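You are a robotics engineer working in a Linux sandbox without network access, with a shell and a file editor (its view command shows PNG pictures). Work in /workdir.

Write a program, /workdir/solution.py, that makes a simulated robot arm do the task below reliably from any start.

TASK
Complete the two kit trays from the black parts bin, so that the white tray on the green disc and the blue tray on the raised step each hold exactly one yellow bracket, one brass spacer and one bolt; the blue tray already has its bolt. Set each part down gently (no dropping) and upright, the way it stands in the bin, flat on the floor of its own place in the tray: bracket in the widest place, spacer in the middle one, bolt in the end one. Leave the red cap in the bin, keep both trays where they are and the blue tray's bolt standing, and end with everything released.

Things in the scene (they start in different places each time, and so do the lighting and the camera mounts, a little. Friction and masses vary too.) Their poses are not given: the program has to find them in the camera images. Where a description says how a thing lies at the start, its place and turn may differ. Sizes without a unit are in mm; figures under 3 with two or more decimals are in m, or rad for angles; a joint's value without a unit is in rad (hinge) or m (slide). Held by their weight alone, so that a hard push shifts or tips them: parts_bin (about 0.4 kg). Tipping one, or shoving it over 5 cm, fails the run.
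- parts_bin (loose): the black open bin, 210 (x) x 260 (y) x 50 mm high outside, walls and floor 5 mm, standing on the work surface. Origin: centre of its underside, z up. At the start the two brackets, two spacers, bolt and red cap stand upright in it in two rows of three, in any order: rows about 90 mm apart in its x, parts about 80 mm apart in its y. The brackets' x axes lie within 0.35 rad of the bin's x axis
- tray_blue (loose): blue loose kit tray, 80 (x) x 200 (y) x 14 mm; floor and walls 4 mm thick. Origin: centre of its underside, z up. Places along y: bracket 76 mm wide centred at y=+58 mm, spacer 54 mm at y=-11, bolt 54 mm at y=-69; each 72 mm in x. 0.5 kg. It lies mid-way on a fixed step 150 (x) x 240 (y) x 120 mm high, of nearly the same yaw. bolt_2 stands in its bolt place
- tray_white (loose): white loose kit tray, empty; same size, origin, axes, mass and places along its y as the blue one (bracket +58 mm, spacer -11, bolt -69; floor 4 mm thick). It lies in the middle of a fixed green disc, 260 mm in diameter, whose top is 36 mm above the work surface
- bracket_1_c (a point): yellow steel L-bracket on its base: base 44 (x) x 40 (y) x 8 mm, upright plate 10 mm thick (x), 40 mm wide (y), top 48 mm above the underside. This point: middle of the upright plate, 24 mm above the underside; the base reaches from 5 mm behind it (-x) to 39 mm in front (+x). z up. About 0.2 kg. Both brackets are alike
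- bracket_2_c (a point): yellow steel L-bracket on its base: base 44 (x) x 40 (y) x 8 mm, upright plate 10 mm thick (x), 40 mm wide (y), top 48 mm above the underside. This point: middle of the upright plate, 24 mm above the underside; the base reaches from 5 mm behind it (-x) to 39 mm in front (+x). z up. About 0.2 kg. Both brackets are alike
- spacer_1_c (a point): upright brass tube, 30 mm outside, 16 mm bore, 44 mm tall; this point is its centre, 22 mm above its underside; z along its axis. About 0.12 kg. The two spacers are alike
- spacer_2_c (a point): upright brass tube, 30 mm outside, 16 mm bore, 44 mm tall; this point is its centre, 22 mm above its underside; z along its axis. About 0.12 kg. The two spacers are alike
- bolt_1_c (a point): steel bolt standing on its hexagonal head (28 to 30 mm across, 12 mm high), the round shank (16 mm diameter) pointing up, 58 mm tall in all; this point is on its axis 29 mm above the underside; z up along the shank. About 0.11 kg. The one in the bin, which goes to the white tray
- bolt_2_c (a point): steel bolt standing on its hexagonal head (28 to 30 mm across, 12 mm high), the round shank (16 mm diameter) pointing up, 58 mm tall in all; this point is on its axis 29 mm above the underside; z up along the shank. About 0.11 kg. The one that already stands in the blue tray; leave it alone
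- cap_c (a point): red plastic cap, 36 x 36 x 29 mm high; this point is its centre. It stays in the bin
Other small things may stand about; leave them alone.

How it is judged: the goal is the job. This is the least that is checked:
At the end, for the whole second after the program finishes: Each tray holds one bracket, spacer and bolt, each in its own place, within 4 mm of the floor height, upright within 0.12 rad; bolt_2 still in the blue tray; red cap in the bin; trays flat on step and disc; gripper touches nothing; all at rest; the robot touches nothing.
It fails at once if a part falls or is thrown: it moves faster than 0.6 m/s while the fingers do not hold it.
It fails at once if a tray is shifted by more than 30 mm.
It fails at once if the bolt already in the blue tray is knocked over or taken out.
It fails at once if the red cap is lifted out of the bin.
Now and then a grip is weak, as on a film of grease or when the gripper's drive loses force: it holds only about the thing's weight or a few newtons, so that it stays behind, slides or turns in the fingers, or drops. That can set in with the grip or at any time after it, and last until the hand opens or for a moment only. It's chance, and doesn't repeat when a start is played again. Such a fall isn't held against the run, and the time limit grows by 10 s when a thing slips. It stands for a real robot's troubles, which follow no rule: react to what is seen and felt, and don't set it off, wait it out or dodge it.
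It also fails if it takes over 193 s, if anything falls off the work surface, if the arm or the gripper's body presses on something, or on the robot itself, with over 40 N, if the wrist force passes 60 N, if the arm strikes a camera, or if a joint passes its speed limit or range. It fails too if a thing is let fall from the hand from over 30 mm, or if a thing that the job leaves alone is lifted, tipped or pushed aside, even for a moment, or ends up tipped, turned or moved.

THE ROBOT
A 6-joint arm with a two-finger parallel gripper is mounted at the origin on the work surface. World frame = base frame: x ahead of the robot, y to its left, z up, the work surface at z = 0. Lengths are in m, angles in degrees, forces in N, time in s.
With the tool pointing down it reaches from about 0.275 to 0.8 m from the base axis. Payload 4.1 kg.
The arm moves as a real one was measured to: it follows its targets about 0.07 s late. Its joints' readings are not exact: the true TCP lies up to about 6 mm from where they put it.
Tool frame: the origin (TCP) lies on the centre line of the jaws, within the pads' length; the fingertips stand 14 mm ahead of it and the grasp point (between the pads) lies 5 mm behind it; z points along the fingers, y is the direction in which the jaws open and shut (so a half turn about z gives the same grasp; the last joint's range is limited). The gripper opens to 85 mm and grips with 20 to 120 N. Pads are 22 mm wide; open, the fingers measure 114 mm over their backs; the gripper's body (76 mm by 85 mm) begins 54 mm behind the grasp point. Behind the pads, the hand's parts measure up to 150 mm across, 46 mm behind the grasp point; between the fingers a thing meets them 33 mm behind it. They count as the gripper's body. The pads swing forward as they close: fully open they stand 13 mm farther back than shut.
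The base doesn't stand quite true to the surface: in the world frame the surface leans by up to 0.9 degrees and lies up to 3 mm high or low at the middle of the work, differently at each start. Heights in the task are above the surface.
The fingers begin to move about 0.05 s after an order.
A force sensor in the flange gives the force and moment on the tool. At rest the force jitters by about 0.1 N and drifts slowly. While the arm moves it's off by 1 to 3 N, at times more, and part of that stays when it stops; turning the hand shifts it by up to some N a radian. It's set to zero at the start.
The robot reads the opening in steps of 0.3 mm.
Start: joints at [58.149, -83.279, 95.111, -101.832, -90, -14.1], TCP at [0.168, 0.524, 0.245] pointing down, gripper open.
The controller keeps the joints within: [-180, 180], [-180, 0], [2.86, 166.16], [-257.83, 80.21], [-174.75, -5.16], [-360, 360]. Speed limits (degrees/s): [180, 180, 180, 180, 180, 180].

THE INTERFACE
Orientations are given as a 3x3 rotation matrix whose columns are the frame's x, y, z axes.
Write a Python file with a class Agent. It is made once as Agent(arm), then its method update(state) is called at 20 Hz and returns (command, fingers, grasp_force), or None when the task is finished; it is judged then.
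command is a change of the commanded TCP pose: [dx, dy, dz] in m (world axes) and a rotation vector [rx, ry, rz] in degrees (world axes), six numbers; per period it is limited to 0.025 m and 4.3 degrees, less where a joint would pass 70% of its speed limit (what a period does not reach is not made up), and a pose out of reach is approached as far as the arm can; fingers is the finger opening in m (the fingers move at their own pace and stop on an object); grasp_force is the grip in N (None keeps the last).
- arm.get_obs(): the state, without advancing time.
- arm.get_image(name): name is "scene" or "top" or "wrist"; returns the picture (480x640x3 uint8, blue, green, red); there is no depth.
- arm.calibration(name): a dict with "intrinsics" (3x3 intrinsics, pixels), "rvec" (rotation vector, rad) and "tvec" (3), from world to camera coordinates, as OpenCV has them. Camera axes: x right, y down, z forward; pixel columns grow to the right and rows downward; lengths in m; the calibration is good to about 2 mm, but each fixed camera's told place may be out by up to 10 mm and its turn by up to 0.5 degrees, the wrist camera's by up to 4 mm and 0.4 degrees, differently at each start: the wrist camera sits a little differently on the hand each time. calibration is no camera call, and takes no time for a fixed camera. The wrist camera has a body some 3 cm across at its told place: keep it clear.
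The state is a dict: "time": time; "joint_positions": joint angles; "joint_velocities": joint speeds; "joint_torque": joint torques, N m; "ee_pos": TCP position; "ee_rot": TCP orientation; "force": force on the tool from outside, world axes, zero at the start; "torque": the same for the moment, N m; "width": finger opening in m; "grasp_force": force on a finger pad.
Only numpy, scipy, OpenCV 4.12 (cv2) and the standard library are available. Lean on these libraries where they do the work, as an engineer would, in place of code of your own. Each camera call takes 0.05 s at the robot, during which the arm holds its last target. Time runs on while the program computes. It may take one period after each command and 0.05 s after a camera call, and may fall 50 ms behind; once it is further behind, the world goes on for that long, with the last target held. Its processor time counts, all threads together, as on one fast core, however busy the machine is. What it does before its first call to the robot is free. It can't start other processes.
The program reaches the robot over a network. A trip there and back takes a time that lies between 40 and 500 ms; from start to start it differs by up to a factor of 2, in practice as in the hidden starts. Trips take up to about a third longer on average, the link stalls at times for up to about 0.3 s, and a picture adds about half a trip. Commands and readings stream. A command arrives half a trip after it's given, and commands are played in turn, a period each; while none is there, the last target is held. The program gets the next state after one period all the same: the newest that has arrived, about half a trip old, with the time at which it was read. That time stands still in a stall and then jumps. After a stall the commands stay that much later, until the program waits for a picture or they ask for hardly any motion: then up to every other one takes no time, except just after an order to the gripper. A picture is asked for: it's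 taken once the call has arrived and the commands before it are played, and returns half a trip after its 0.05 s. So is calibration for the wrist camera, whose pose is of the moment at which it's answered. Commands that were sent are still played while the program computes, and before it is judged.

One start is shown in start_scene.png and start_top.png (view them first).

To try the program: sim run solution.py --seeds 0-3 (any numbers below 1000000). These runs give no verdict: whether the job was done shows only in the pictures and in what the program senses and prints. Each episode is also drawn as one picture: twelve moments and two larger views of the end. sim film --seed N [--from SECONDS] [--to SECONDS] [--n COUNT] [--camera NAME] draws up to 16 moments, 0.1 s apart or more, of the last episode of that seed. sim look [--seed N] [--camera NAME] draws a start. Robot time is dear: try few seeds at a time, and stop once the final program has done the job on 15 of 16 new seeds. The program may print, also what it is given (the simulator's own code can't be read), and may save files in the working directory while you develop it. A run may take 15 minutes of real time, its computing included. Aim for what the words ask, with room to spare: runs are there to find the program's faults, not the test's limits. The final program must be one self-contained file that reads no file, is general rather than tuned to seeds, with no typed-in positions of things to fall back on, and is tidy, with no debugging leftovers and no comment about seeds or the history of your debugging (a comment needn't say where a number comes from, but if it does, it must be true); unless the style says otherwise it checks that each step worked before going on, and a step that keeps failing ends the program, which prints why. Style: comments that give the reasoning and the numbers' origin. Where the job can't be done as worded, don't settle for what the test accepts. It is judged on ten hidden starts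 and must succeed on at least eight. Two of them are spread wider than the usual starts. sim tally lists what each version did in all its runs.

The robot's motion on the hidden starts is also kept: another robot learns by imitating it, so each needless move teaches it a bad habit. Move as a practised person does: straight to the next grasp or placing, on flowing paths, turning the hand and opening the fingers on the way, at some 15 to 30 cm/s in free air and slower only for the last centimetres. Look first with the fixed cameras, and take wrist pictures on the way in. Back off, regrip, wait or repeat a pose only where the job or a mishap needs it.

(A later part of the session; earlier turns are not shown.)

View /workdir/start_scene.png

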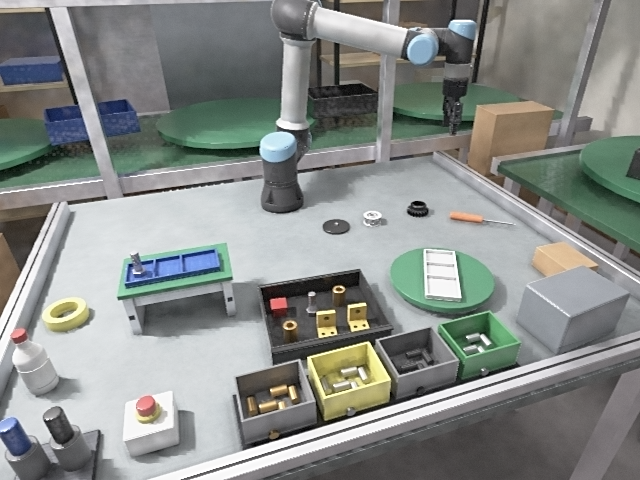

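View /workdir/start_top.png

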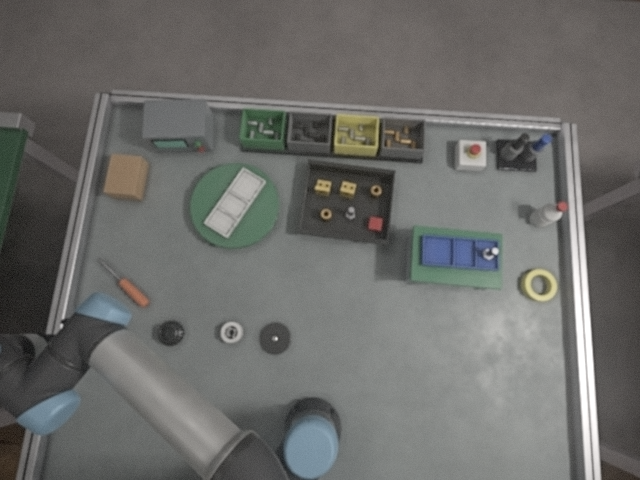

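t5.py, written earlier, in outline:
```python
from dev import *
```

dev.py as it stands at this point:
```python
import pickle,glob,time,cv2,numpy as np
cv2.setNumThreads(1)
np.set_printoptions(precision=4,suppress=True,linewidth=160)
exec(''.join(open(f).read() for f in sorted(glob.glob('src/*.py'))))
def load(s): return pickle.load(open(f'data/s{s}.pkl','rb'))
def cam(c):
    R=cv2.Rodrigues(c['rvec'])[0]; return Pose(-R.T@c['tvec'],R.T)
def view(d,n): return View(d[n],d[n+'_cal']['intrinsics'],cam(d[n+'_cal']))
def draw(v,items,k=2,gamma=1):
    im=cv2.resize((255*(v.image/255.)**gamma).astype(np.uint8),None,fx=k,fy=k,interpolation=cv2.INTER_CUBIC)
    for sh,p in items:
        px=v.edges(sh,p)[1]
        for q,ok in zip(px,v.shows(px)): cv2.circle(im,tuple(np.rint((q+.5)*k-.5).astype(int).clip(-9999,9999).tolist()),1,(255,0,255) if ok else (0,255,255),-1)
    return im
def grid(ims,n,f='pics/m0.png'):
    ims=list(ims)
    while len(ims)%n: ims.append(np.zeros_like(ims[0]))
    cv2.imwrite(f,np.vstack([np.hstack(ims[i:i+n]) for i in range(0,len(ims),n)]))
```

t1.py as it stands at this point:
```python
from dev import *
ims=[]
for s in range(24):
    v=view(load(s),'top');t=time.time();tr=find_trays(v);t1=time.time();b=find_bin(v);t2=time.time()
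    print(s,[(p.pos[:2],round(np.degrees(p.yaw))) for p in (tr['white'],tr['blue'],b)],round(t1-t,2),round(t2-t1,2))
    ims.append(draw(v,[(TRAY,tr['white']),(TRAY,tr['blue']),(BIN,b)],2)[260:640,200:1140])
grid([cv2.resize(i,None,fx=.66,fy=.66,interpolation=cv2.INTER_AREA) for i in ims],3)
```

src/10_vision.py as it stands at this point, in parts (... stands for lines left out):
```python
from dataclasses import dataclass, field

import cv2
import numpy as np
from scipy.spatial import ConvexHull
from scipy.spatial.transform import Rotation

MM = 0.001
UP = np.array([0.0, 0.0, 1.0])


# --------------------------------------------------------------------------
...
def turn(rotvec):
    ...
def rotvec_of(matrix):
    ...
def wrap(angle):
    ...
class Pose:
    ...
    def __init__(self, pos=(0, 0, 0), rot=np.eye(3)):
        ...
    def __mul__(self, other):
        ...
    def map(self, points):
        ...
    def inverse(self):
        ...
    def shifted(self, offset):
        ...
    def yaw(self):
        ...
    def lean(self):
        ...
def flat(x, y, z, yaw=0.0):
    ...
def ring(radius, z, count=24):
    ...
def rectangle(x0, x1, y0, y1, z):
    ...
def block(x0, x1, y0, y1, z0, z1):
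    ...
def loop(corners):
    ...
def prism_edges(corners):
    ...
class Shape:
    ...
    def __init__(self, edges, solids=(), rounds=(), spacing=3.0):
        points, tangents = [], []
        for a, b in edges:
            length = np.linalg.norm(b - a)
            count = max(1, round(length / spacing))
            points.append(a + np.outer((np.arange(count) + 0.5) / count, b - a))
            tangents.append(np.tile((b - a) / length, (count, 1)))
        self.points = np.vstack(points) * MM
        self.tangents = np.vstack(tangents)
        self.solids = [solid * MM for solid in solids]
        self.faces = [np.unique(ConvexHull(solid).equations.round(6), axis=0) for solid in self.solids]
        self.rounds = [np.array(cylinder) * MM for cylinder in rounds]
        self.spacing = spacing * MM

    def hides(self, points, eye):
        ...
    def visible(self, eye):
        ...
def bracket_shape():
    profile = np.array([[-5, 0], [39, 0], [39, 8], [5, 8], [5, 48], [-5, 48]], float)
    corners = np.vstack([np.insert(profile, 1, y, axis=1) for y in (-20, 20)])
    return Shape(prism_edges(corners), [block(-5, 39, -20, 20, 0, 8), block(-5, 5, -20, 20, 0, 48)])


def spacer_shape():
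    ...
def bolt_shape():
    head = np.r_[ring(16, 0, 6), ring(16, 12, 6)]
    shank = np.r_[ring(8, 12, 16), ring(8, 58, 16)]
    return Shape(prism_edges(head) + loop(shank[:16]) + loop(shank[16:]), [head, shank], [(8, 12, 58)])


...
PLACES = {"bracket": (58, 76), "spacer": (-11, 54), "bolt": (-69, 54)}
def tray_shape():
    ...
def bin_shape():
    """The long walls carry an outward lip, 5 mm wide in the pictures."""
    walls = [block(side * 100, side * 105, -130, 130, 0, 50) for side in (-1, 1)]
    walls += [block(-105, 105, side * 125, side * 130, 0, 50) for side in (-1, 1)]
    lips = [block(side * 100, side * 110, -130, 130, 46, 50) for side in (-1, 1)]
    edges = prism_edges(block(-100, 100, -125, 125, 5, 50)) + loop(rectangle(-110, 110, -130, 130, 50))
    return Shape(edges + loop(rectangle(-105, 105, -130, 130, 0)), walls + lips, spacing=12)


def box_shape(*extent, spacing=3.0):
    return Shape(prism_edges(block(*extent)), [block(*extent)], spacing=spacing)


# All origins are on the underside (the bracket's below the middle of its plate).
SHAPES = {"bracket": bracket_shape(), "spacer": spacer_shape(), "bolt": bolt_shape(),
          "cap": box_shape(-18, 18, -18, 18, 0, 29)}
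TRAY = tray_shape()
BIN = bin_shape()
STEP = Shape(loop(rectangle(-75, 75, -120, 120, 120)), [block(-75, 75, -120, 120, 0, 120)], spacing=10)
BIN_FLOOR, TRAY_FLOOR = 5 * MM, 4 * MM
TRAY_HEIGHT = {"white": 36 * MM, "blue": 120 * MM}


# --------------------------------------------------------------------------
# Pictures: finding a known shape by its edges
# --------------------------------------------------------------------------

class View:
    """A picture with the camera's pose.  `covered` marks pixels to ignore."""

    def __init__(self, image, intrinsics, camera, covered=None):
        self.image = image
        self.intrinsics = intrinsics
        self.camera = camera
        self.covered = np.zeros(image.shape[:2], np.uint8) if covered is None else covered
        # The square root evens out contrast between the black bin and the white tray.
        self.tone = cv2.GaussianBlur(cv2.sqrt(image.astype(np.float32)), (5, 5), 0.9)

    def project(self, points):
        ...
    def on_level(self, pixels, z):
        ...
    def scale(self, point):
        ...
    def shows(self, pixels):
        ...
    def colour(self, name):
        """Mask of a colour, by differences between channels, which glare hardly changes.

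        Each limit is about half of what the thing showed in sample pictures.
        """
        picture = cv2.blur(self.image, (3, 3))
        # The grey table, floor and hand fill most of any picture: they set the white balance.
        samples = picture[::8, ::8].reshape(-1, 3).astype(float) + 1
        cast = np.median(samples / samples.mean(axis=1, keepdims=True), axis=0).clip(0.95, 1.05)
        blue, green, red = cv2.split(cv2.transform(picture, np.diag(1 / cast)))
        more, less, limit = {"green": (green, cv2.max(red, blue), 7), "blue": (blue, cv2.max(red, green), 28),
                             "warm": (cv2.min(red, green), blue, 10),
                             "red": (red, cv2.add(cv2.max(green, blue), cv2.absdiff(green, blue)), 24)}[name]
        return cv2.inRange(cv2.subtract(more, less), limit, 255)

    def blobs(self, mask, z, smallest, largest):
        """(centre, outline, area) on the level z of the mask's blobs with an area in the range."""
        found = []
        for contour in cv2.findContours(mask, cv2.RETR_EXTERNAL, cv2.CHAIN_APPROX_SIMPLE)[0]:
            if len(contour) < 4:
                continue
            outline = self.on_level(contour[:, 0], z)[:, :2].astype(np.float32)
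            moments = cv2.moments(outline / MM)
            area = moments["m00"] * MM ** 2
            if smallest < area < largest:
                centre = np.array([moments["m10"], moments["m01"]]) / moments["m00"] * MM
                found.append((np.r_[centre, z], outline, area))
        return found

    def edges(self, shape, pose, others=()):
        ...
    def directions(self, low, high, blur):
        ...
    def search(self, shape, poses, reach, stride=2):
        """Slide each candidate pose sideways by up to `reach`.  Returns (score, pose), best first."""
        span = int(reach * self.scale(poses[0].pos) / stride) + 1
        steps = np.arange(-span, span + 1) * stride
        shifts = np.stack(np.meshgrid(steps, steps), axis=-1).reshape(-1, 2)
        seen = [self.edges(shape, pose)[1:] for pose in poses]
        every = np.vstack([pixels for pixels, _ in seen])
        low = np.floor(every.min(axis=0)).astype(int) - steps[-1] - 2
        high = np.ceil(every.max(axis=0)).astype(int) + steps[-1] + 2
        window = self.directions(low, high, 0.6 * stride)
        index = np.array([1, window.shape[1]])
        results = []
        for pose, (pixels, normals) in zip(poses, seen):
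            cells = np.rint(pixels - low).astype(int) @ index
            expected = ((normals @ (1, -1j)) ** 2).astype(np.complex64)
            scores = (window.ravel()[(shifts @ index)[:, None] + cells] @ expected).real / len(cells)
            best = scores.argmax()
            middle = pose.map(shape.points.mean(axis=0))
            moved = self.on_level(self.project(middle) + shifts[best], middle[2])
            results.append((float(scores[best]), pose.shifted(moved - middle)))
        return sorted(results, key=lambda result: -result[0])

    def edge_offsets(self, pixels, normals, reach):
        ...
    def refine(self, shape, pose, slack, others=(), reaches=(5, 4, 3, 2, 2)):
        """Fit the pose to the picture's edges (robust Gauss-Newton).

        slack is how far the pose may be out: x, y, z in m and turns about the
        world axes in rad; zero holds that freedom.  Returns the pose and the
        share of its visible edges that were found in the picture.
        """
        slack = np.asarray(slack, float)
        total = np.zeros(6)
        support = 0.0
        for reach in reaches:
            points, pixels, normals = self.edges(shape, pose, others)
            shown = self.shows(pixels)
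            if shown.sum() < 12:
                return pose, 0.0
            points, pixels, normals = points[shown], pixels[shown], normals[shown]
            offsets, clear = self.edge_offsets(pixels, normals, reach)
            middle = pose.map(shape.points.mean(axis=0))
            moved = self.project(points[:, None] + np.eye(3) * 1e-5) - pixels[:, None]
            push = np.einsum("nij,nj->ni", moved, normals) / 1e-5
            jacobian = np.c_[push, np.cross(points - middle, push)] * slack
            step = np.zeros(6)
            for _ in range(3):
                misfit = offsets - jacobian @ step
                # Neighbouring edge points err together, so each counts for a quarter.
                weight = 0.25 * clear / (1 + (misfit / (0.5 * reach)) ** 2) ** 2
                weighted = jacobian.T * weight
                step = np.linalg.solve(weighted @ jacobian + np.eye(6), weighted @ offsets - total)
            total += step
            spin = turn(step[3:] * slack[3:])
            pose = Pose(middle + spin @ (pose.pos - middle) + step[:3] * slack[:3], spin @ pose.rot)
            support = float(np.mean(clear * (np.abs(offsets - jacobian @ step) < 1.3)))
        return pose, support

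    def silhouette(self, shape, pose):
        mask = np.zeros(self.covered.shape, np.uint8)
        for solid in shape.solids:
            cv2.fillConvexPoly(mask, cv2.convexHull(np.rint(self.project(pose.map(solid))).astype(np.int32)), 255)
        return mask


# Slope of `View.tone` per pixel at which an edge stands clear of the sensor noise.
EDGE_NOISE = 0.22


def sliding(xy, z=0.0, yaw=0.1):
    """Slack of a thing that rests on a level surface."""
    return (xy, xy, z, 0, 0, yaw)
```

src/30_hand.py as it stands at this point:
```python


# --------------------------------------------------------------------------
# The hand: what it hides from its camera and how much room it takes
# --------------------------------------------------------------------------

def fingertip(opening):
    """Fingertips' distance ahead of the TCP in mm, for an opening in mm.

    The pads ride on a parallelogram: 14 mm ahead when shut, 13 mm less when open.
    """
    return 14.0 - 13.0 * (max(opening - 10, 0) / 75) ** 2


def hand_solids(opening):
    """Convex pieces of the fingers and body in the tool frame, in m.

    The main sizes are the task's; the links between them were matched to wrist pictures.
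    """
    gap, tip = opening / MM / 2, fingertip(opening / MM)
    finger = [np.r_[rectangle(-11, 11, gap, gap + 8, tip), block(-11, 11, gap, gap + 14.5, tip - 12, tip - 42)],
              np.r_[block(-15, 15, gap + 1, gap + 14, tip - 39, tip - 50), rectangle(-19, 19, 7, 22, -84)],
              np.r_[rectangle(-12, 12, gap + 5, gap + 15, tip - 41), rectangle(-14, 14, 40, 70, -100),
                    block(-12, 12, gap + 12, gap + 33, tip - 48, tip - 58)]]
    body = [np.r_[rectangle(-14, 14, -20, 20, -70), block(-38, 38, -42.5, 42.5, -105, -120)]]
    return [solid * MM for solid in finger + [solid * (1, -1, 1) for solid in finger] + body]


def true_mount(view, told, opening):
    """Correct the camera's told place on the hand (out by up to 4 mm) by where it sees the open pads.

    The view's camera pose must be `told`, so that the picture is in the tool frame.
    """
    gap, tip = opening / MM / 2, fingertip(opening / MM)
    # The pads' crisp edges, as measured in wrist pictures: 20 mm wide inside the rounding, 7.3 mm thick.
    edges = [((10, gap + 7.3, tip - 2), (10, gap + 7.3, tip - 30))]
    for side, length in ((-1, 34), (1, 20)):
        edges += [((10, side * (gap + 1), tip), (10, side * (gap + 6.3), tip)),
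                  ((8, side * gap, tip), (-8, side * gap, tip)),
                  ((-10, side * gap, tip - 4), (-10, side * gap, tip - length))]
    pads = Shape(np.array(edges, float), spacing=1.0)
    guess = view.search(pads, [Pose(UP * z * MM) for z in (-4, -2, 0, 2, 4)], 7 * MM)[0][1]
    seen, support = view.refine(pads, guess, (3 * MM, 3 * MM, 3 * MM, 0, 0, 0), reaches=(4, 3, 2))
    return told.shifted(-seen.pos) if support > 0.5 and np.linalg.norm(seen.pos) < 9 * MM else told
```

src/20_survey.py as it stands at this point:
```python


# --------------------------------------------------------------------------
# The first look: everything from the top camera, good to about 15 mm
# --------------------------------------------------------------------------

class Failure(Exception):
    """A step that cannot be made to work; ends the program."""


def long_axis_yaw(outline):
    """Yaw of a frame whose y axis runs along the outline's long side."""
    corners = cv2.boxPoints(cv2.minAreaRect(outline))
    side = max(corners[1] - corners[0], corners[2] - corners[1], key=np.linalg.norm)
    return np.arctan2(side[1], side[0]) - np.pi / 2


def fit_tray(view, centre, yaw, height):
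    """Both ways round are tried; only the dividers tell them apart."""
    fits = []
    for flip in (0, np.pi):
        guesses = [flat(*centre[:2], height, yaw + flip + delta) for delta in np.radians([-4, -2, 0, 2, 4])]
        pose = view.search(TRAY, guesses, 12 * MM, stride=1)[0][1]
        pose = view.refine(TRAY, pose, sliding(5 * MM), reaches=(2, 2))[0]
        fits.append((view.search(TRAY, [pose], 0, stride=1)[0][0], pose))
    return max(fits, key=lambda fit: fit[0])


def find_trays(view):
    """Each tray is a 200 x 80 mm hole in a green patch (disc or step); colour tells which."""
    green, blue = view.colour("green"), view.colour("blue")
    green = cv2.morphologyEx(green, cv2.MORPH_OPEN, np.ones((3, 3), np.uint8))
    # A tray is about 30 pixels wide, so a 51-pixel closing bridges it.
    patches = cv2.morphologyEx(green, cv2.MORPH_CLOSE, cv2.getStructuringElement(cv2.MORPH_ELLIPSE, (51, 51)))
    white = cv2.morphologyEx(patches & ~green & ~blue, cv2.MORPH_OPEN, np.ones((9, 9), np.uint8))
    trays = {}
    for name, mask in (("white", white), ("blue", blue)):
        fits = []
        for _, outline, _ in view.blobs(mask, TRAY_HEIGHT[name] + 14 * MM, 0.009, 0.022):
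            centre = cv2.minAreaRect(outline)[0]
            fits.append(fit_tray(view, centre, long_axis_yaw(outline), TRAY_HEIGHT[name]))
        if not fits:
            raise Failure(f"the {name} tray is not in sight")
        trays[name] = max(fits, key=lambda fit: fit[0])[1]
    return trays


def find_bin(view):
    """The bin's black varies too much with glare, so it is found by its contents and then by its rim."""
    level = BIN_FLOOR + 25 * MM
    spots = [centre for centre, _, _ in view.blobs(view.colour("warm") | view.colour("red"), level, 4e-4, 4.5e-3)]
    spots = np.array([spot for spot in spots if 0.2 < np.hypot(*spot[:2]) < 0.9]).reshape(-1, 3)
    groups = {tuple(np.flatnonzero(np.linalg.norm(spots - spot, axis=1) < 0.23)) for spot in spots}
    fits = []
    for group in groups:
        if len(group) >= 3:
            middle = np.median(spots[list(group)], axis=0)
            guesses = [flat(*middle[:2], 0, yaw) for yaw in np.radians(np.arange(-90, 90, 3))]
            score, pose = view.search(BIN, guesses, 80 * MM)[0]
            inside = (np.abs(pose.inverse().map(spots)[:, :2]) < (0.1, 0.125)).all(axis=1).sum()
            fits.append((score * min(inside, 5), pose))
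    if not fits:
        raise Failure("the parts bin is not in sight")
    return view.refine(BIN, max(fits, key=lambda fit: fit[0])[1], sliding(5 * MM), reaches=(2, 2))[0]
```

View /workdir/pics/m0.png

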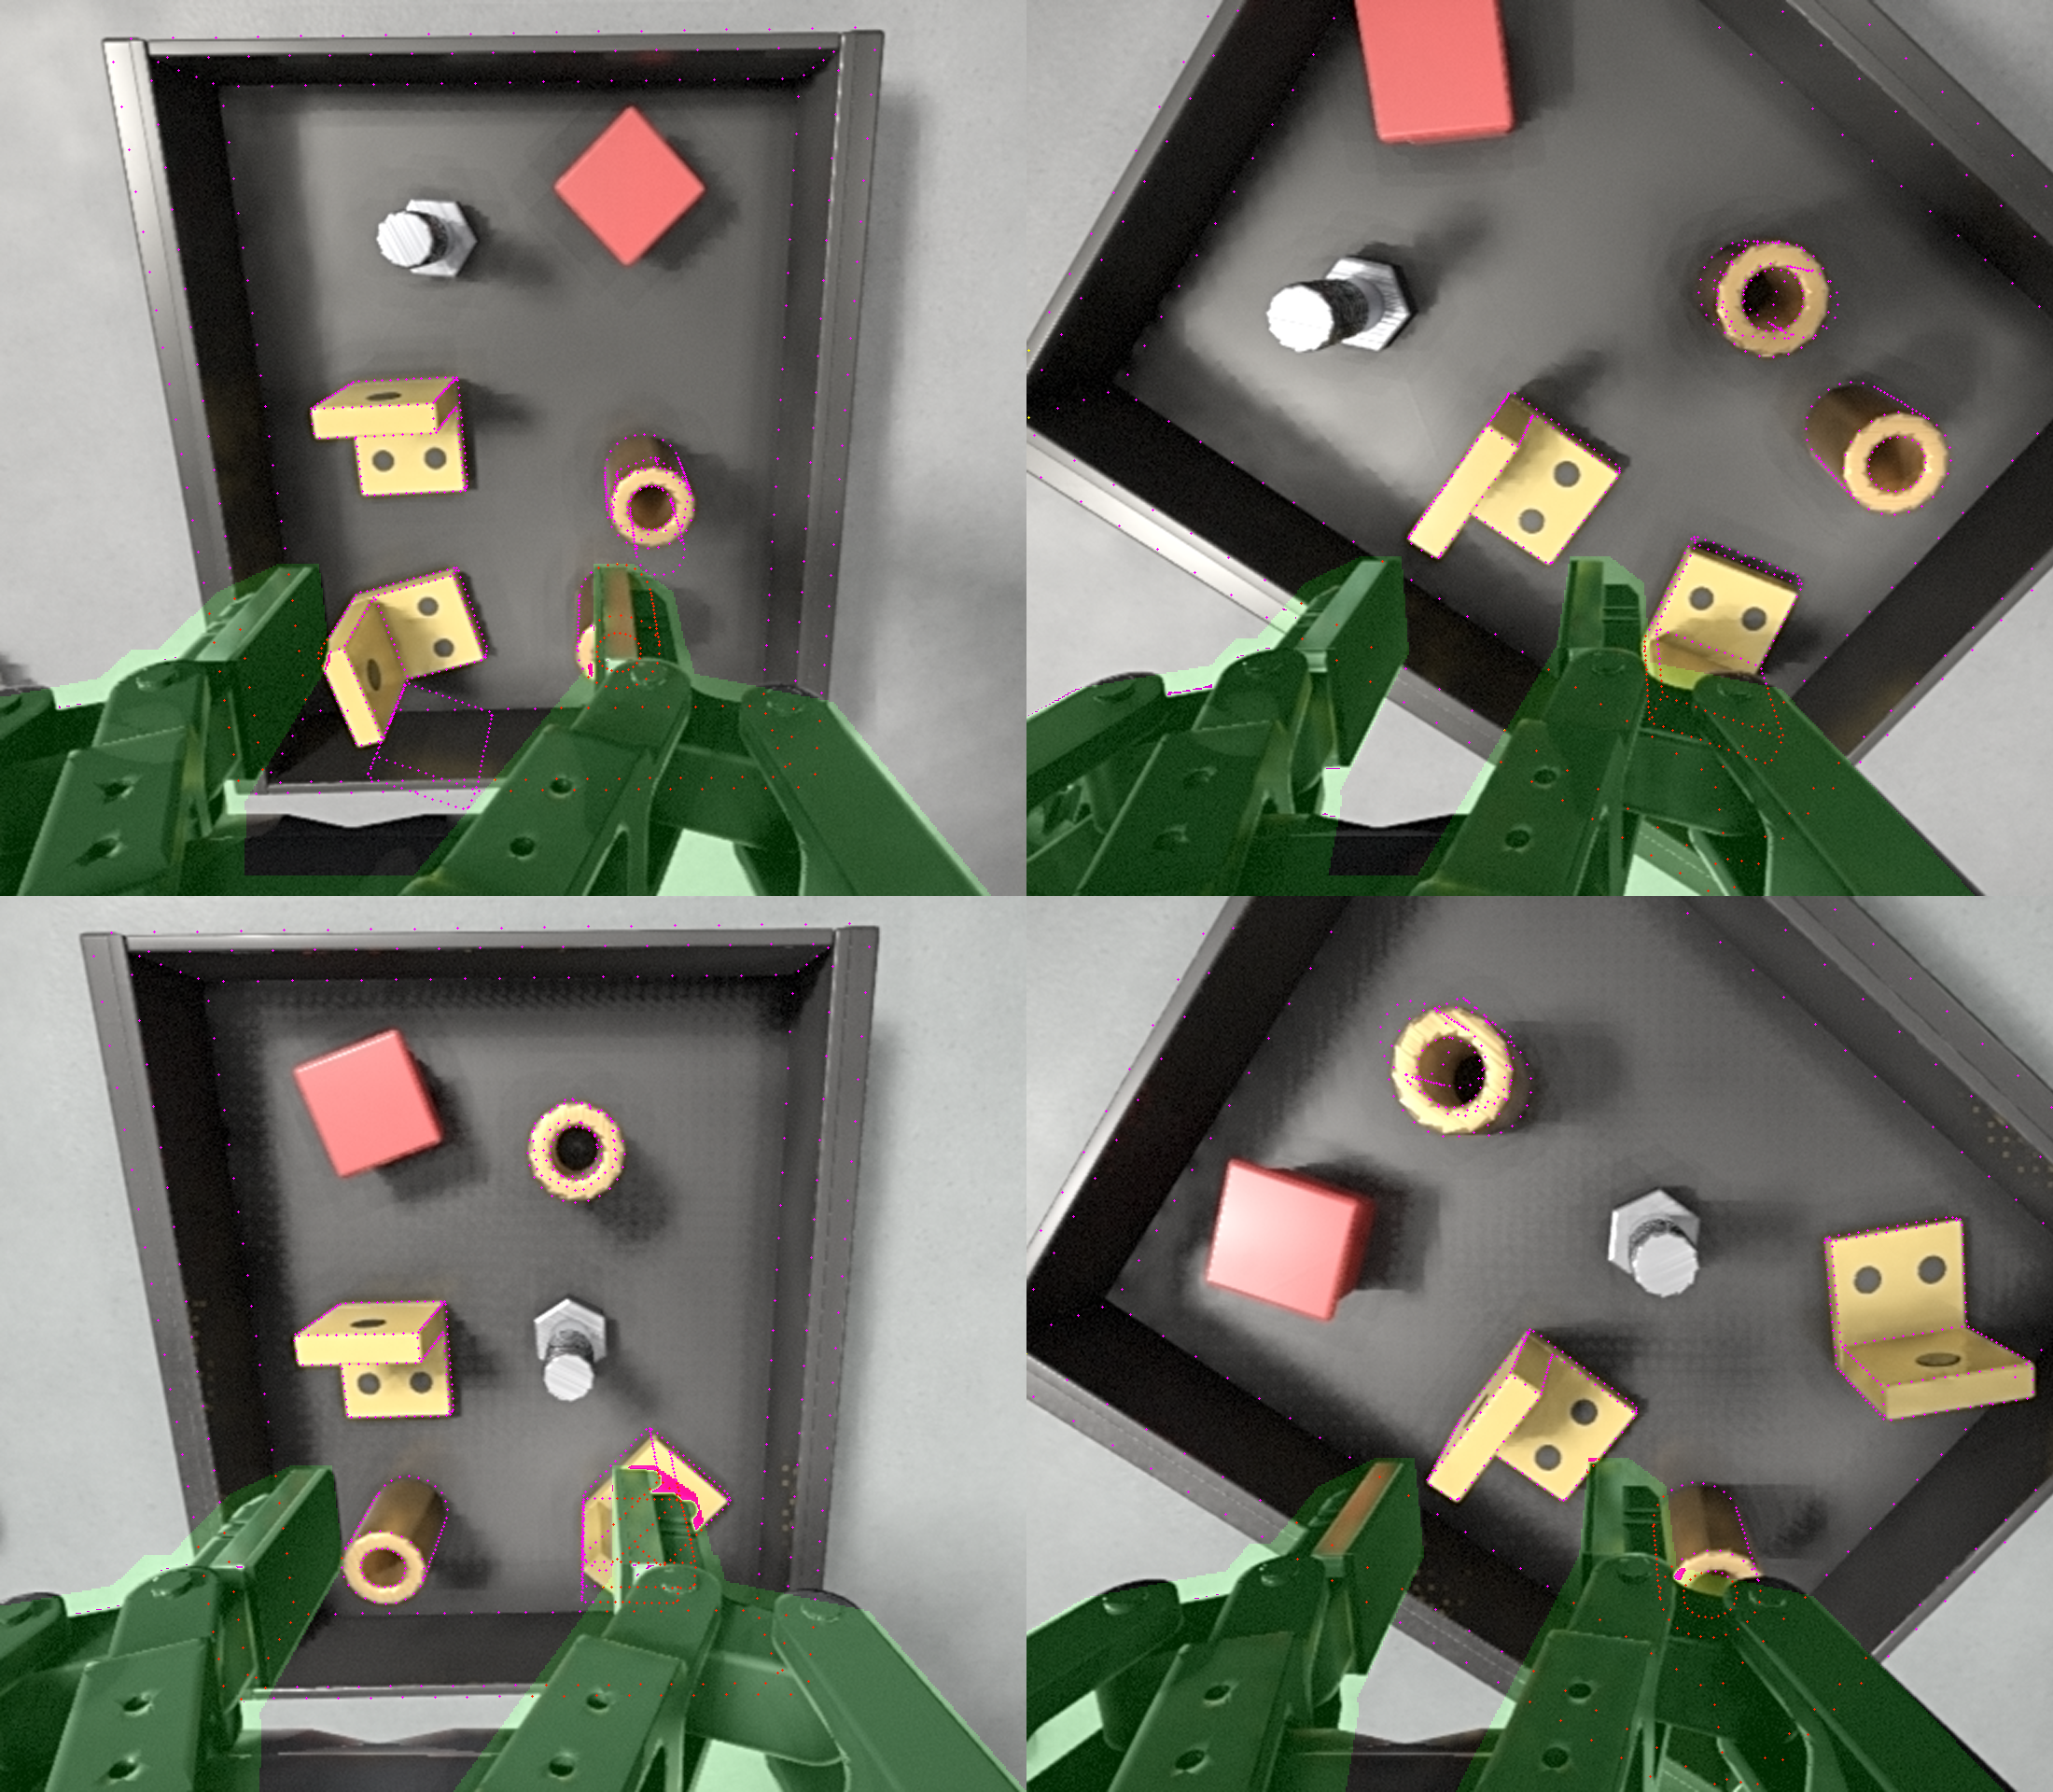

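```bash
cd /workdir; cat > t6.py <<'E'
from t5 import *
def rect(v,pose,z,ex,k):
    u=np.arange(-ex,ex,1/k)*MM;P=np.dstack([*np.meshgrid(u,u),np.full((len(u),)*2,z)]);m=v.project(pose.map(P)).astype(np.float32)
    im=cv2.remap(v.image,m,None,cv2.INTER_CUBIC)
    for t in range(-ex,ex,10):
        cv2.line(im,((t+ex)*k,0),((t+ex)*k,len(u)),(0,0,255) if t==0 else (255,200,0),1) if ex<100 else cv2.line(im,((t+ex)*k,ex*k-6),((t+ex)*k,ex*k+6),(0,0,255))
        cv2.line(im,(0,(t+ex)*k),(len(u),(t+ex)*k),(0,0,255) if t==0 else (255,200,0),1) if ex<100 else cv2.line(im,(ex*k-6,(t+ex)*k),(ex*k+6,(t+ex)*k),(0,0,255))
    return im
d=pickle.load(open('data/p1_4942.pkl','rb'));M=wv(d['pics'][0]);v=wv(d['pics'][1],M);v2=wv(d['pics'][2],M)
b=flat(.4868,.2763,-.0025,np.radians(-6));br=flat(.52047,.18664,0,np.radians(41.5))
v2.covered[:]=0
sc,q=v2.search(SHAPES['bolt'],[flat(*v2.on_level((405,185),.012)[:2],.002,y) for y in np.arange(6)*np.pi/18],.012)[0];q,sup=v2.refine(SHAPES['bolt'],q,sliding(.003,.001,.2));print(sc,sup,q.pos)
q=flat(*v2.on_level((336,186),.014)[:2],.002);sc,q=v2.search(SHAPES['bolt'],[q*flat(0,0,0,y) for y in np.arange(6)*np.pi/18],.012)[0];q,sup=v2.refine(SHAPES['bolt'],q,sliding(.003,.001,.2));print(sc,sup,q.pos)
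A=[rect(v2,br,.008,40,6),rect(v2,br*Pose((0,0,.024),turn((0,-np.pi/2,0))),.005,40,6),rect(v2,q,.012,20,12),rect(v2,q,.058,20,12)]
grid(A,2);cv2.imwrite('pics/m0.png',np.hstack([cv2.imread('pics/m0.png'),rect(v,b,.05,160,3)]))
E
python3 t6.py
```

View /workdir/pics/m0.png

```text
mount [ 4.3547 -1.038   1.6289]
0.10805841535329819 0.17946606874465942 [0.5205 0.2496 0.002 ]
0.6144663691520691 0.6727765798568726 [0.5093 0.2746 0.0019]
```

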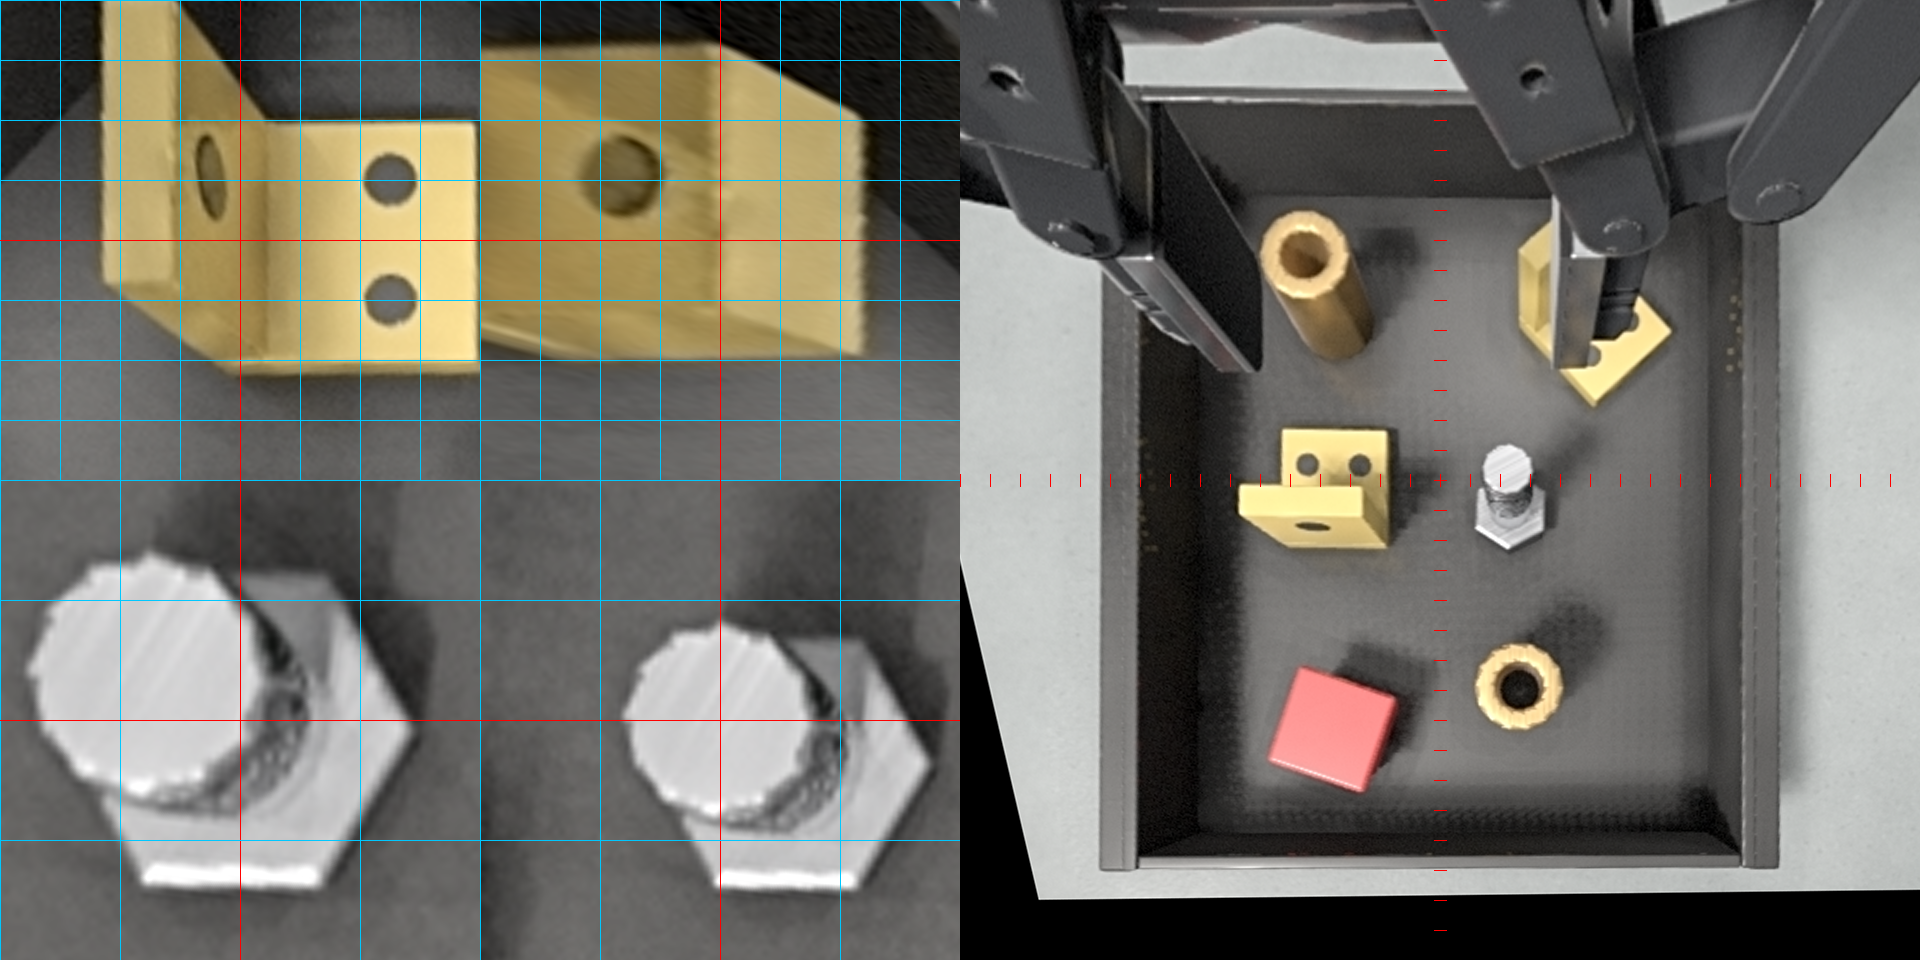

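```bash
cd /workdir; python3 - <<'E'
s=open('src/10_vision.py').read()
s=s.replace('''    return Shape(prism_edges(corners), [block''','''    # Two 9 mm holes in the base, as measured in wrist pictures.
    holes = [edge for y in (-10, 10) for edge in loop(ring(4.5, 8, 8) + (25, y, 0))]
    return Shape(prism_edges(corners) + holes, [block''')
s=s.replace("ring(16, 0, 6), ring(16, 12, 6)","ring(15, 0, 6), ring(15, 12, 6)")
s=s.replace("outward lip, 5 mm wide in the pictures","outward lip, 8 mm wide in wrist pictures").replace("side * 110","side * 113").replace("rectangle(-110, 110,","rectangle(-113, 113,")
s=s.replace("from dataclasses import dataclass, field\n","from dataclasses import dataclass\nfrom functools import lru_cache\nfrom itertools import product\n").replace("from scipy.spatial import ConvexHull\n","from scipy.ndimage import gaussian_filter1d\nfrom scipy.spatial import ConvexHull\n")
s=s.replace('''        self.spacing = spacing * MM
''','''        self.spacing = spacing * MM
        self.middle = (self.points.min(axis=0) + self.points.max(axis=0)) / 2
''').replace("pose.map(shape.points.mean(axis=0))","pose.map(shape.middle)")
s=s.replace('''    def silhouette(self, shape, pose):
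        mask = np.zeros(self.covered.shape, np.uint8)
        for solid in shape.solids:
            cv2.fillConvexPoly(mask, cv2.convexHull(np.rint(self.project(pose.map(solid))).astype(np.int32)), 255)
        return mask
''','''    def silhouette(self, solids, pose, grow=0):
        mask = np.zeros(self.covered.shape, np.uint8)
        for solid in solids:
            cv2.fillConvexPoly(mask, cv2.convexHull(np.rint(self.project(pose.map(solid))).astype(np.int32)), 255)
        return cv2.dilate(mask, None, iterations=grow) if grow else mask

    def share_shown(self, shape, pose):
        pixels = self.edges(shape, pose)[1]
        return self.shows(pixels).mean() if len(pixels) else 0.0

    def without(self, mask):
        """The same picture with more of it ignored."""
        view = copy(self)
        view.covered = self.covered | mask
        return view
''').replace("from dataclasses","from copy import copy\nfrom dataclasses")
s=s.replace('''

# Slope of `View.tone` per pixel at which an edge stands clear of the sensor noise.
EDGE_NOISE = 0.22
''','').replace('''class View:''','''# Slope of `View.tone` per pixel at which an edge stands clear of the sensor noise.
EDGE_NOISE = 0.22


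class View:''')
s=s.replace("        self.tone = cv2.Gauss","        self.masks = {}\n        self.tone = cv2.Gauss").replace("        # The square root evens out contrast between the black bin and the white tray.\n        self.masks = {}\n","        self.masks = {}\n        # The square root evens out contrast between the black bin and the white tray.\n")
a=s.index("        picture = cv2.blur(self.image");b=s.index("    def blobs(")
s=s[:a]+'''        if not self.masks:
            picture = cv2.blur(self.image, (3, 3))
            # The grey table, floor and hand fill most of any picture: they set the white balance.
            samples = picture[::8, ::8].reshape(-1, 3).astype(float) + 1
            cast = np.median(samples / samples.mean(axis=1, keepdims=True), axis=0).clip(0.95, 1.05)
            blue, green, red = cv2.split(cv2.transform(picture, np.diag(1 / cast)))
            for key, more, less, limit in (("green", green, cv2.max(red, blue), 7),
                                           ("blue", blue, cv2.max(red, green), 28),
                                           ("warm", cv2.min(red, green), blue, 12),
                                           ("red", red, cv2.add(cv2.max(green, blue), cv2.absdiff(green, blue)), 24)):
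                self.masks[key] = cv2.inRange(cv2.subtract(more, less), limit, 255)
        return self.masks[name] & ~self.covered

'''+s[b:]
open('src/10_vision.py','w').write(s)
s=open('src/30_hand.py').read()
s=s.replace("rectangle(-14, 14, -20, 20, -70)","rectangle(-19, 19, -20, 20, -70)")
open('src/30_hand.py','w').write(s)
s=open('src/20_survey.py').read()
s=s.replace('''            middle = np.median(spots[list(group)], axis=0)
''','''            middle = (spots[list(group)].min(axis=0) + spots[list(group)].max(axis=0)) / 2
''').replace("guesses, 80 * MM)[0]","guesses, 60 * MM)[0]")
s+='''

def find_step(view, tray):
    """The step is within about 15 mm and 10 degrees of the tray it carries."""
    guesses = [flat(*tray.pos[:2], 0, tray.yaw + delta) for delta in np.radians(np.arange(-16, 17, 2))]
    return view.search(STEP, guesses, 25 * MM)[0][1]


def resting(kind, centre, level, ups=(UP,), steps=24):
    """Poses of a part around `centre`, at rest on the level with one of its directions `ups` pointing up."""
    shape, poses = SHAPES[kind], []
    for up in ups:
        tipped = Rotation.align_vectors([UP], [up])[0].as_matrix()
        lowest = (np.vstack(shape.solids) @ tipped[2]).min()
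        # An upright part repeats itself as it turns: only one repeat need be tried.
        count = max(1, steps // REPEATS[kind]) if up[2] > 0.99 else steps
        for yaw in np.arange(count) * 2 * np.pi / steps:
            rot = turn(UP * yaw) @ tipped
            poses.append(Pose(np.r_[centre[:2] - (rot @ shape.middle)[:2], level - lowest], rot))
    return poses


def densest(view, mask, level):
    """Where on the level a 22 mm square holds most of the mask, or None if under half of it."""
    size = int(22 * MM * view.intrinsics[0, 0] / (view.camera.pos[2] - level)) | 1
    density = cv2.blur(cv2.blur(mask, (size, size)), (size, size))
    _, peak, _, pixel = cv2.minMaxLoc(density)
    return view.on_level(pixel, level) if peak > 90 else None


def best_match(view, candidates, reach, mask):
    """The (kind, pose) among candidates {kind: poses} that best explains the edges and the colour mask."""
    matches = []
    for kind, poses in candidates.items():
        stride = 1 if view.scale(poses[0].pos) < 800 else 2
        for score, pose in view.search(SHAPES[kind], poses, reach, stride)[:3]:
            body = view.silhouette(SHAPES[kind].solids, pose) & ~view.covered
            filled = cv2.countNonZero(body & mask) / max(cv2.countNonZero(body), 1)
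            matches.append((score * filled, kind, pose))
    return max(matches, key=lambda match: match[0])


def standing_in_bin(view, bin_pose, wanted, known):
    """Find upright parts of the wanted kinds in the bin, beside the known ones.  Returns (kind, pose) pairs."""
    level = bin_pose.pos[2] + BIN_FLOOR
    inside = view.silhouette([block(-92, 92, -117, 117, 5, 50) * MM], bin_pose)
    grow = max(1, round(5 * MM * view.scale(bin_pose.pos)))
    for part in known:
        inside &= ~view.silhouette(part.shape.solids, part.pose, grow)
    found = []
    for colour, kinds in (("red", ["cap"]), ("warm", ["bracket", "spacer"])):
        for _ in range(5):
            open_kinds = [kind for kind in kinds if wanted.count(kind) > [k for k, _ in found].count(kind)]
            mask = view.colour(colour) & inside
            centre = densest(view, mask, level + 25 * MM) if open_kinds else None
            if centre is None:
                break
            score, kind, pose = best_match(view, {k: resting(k, centre, level) for k in open_kinds}, 16 * MM, mask)
            inside &= ~view.silhouette(SHAPES[kind].solids, pose, grow)
            if score > 0.2:
                found.append((kind, pose))
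    if "bolt" in wanted:
        # Steel has no colour of its own, but the bolt's flat ends are brighter than the floor around them.
        size = int(40 * MM * view.scale(bin_pose.pos)) | 1
        grey = cv2.blur(view.image[..., 0], (3, 3))
        raised = cv2.morphologyEx(grey, cv2.MORPH_TOPHAT, np.ones((size, size), np.uint8))
        raised &= inside & ~(view.colour("warm") | view.colour("red") | view.covered)
        pixel = cv2.minMaxLoc(cv2.GaussianBlur(raised, (0, 0), size / 6))[3]
        guesses = resting("bolt", view.on_level(pixel, level + 35 * MM), level)
        score, pose = view.without(~inside).search(SHAPES["bolt"], guesses, 16 * MM, 1 if size < 30 else 2)[0]
        if score > 0.2:
            found.append(("bolt", pose))
    return found
'''
open('src/20_survey.py','w').write(s)
s=open('src/10_vision.py').read()
s=s.replace('TRAY = tray_shape()','# How often an upright part looks the same in a full turn (the spacer: at every step tried).\nREPEATS = {"bracket": 1, "spacer": 24, "bolt": 6, "cap": 4}\nTRAY = tray_shape()')
open('src/10_vision.py','w').write(s)
E
cat > t1.py <<'E'
from dev import *
ims=[]
for s in range(24):
    v=view(load(s),'top');t=time.time();tr=find_trays(v);b=find_bin(v);st=find_step(v,tr['blue']);t1=time.time()
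    P=standing_in_bin(v,b,['cap','bolt']+['bracket','spacer']*2,[]);t2=time.time()
    r=tr['blue'].inverse()*st
    print(s,len(P),r.pos[:2]*1000,round(np.degrees(r.yaw)),round(t1-t,2),round(t2-t1,2))
    x,y=(v.project(b.pos+UP*.03)*3).astype(int)
    ims.append(draw(v,[(BIN,b),(STEP,st)]+[(SHAPES[k],p) for k,p in P],3)[y-145:y+145,x-165:x+165])
grid(ims,6)
E
python3 t1.py
```

```text
0 5 [11.262  -2.4936] -4 0.08 0.04
1 6 [-11.211    3.3423] 4 0.07 0.02
2 6 [-1.8433  5.1339] -6 0.15 0.02
3 6 [-4.8619 -2.949 ] 4 0.07 0.02
4 6 [-11.0836  -2.4022] -6 0.09 0.02
5 6 [-10.2092  -5.8621] 2 0.08 0.02
6 6 [-10.0154  -6.1458] 4 0.08 0.02
7 6 [2.9657 7.1312] -4 0.08 0.02
8 6 [  2.6026 -11.2233] 4 0.08 0.02
9 5 [-12.5109  -2.4765] -2 0.12 0.05
10 6 [-3.4792 -6.9898] 6 0.11 0.02
11 6 [ 6.5337 10.6511] -2 0.07 0.02
12 6 [ 5.7067 -0.3081] 0 0.16 0.02
13 5 [ 1.4502 -5.3642] 0 0.16 0.04
14 6 [ 0. -0.] 0 0.08 0.02
15 6 [-10.3877   5.7972] 2 0.09 0.03
16 6 [ -5.9538 -11.1296] 0 0.12 0.02
17 6 [-15.0801  -6.3939] -2 0.08 0.02
18 6 [-8.6039 -9.4547] -2 0.08 0.02
19 6 [-5.5009 -6.0216] 2 0.08 0.02
20 6 [14.2112  7.3342] -4 0.08 0.02
21 6 [ 7.5481 -2.9749] 4 0.08 0.03
22 6 [6.5126 3.3727] 2 0.17 0.02
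23 6 [0. 0.] 0 0.08 0.02
```

View /workdir/pics/m0.png

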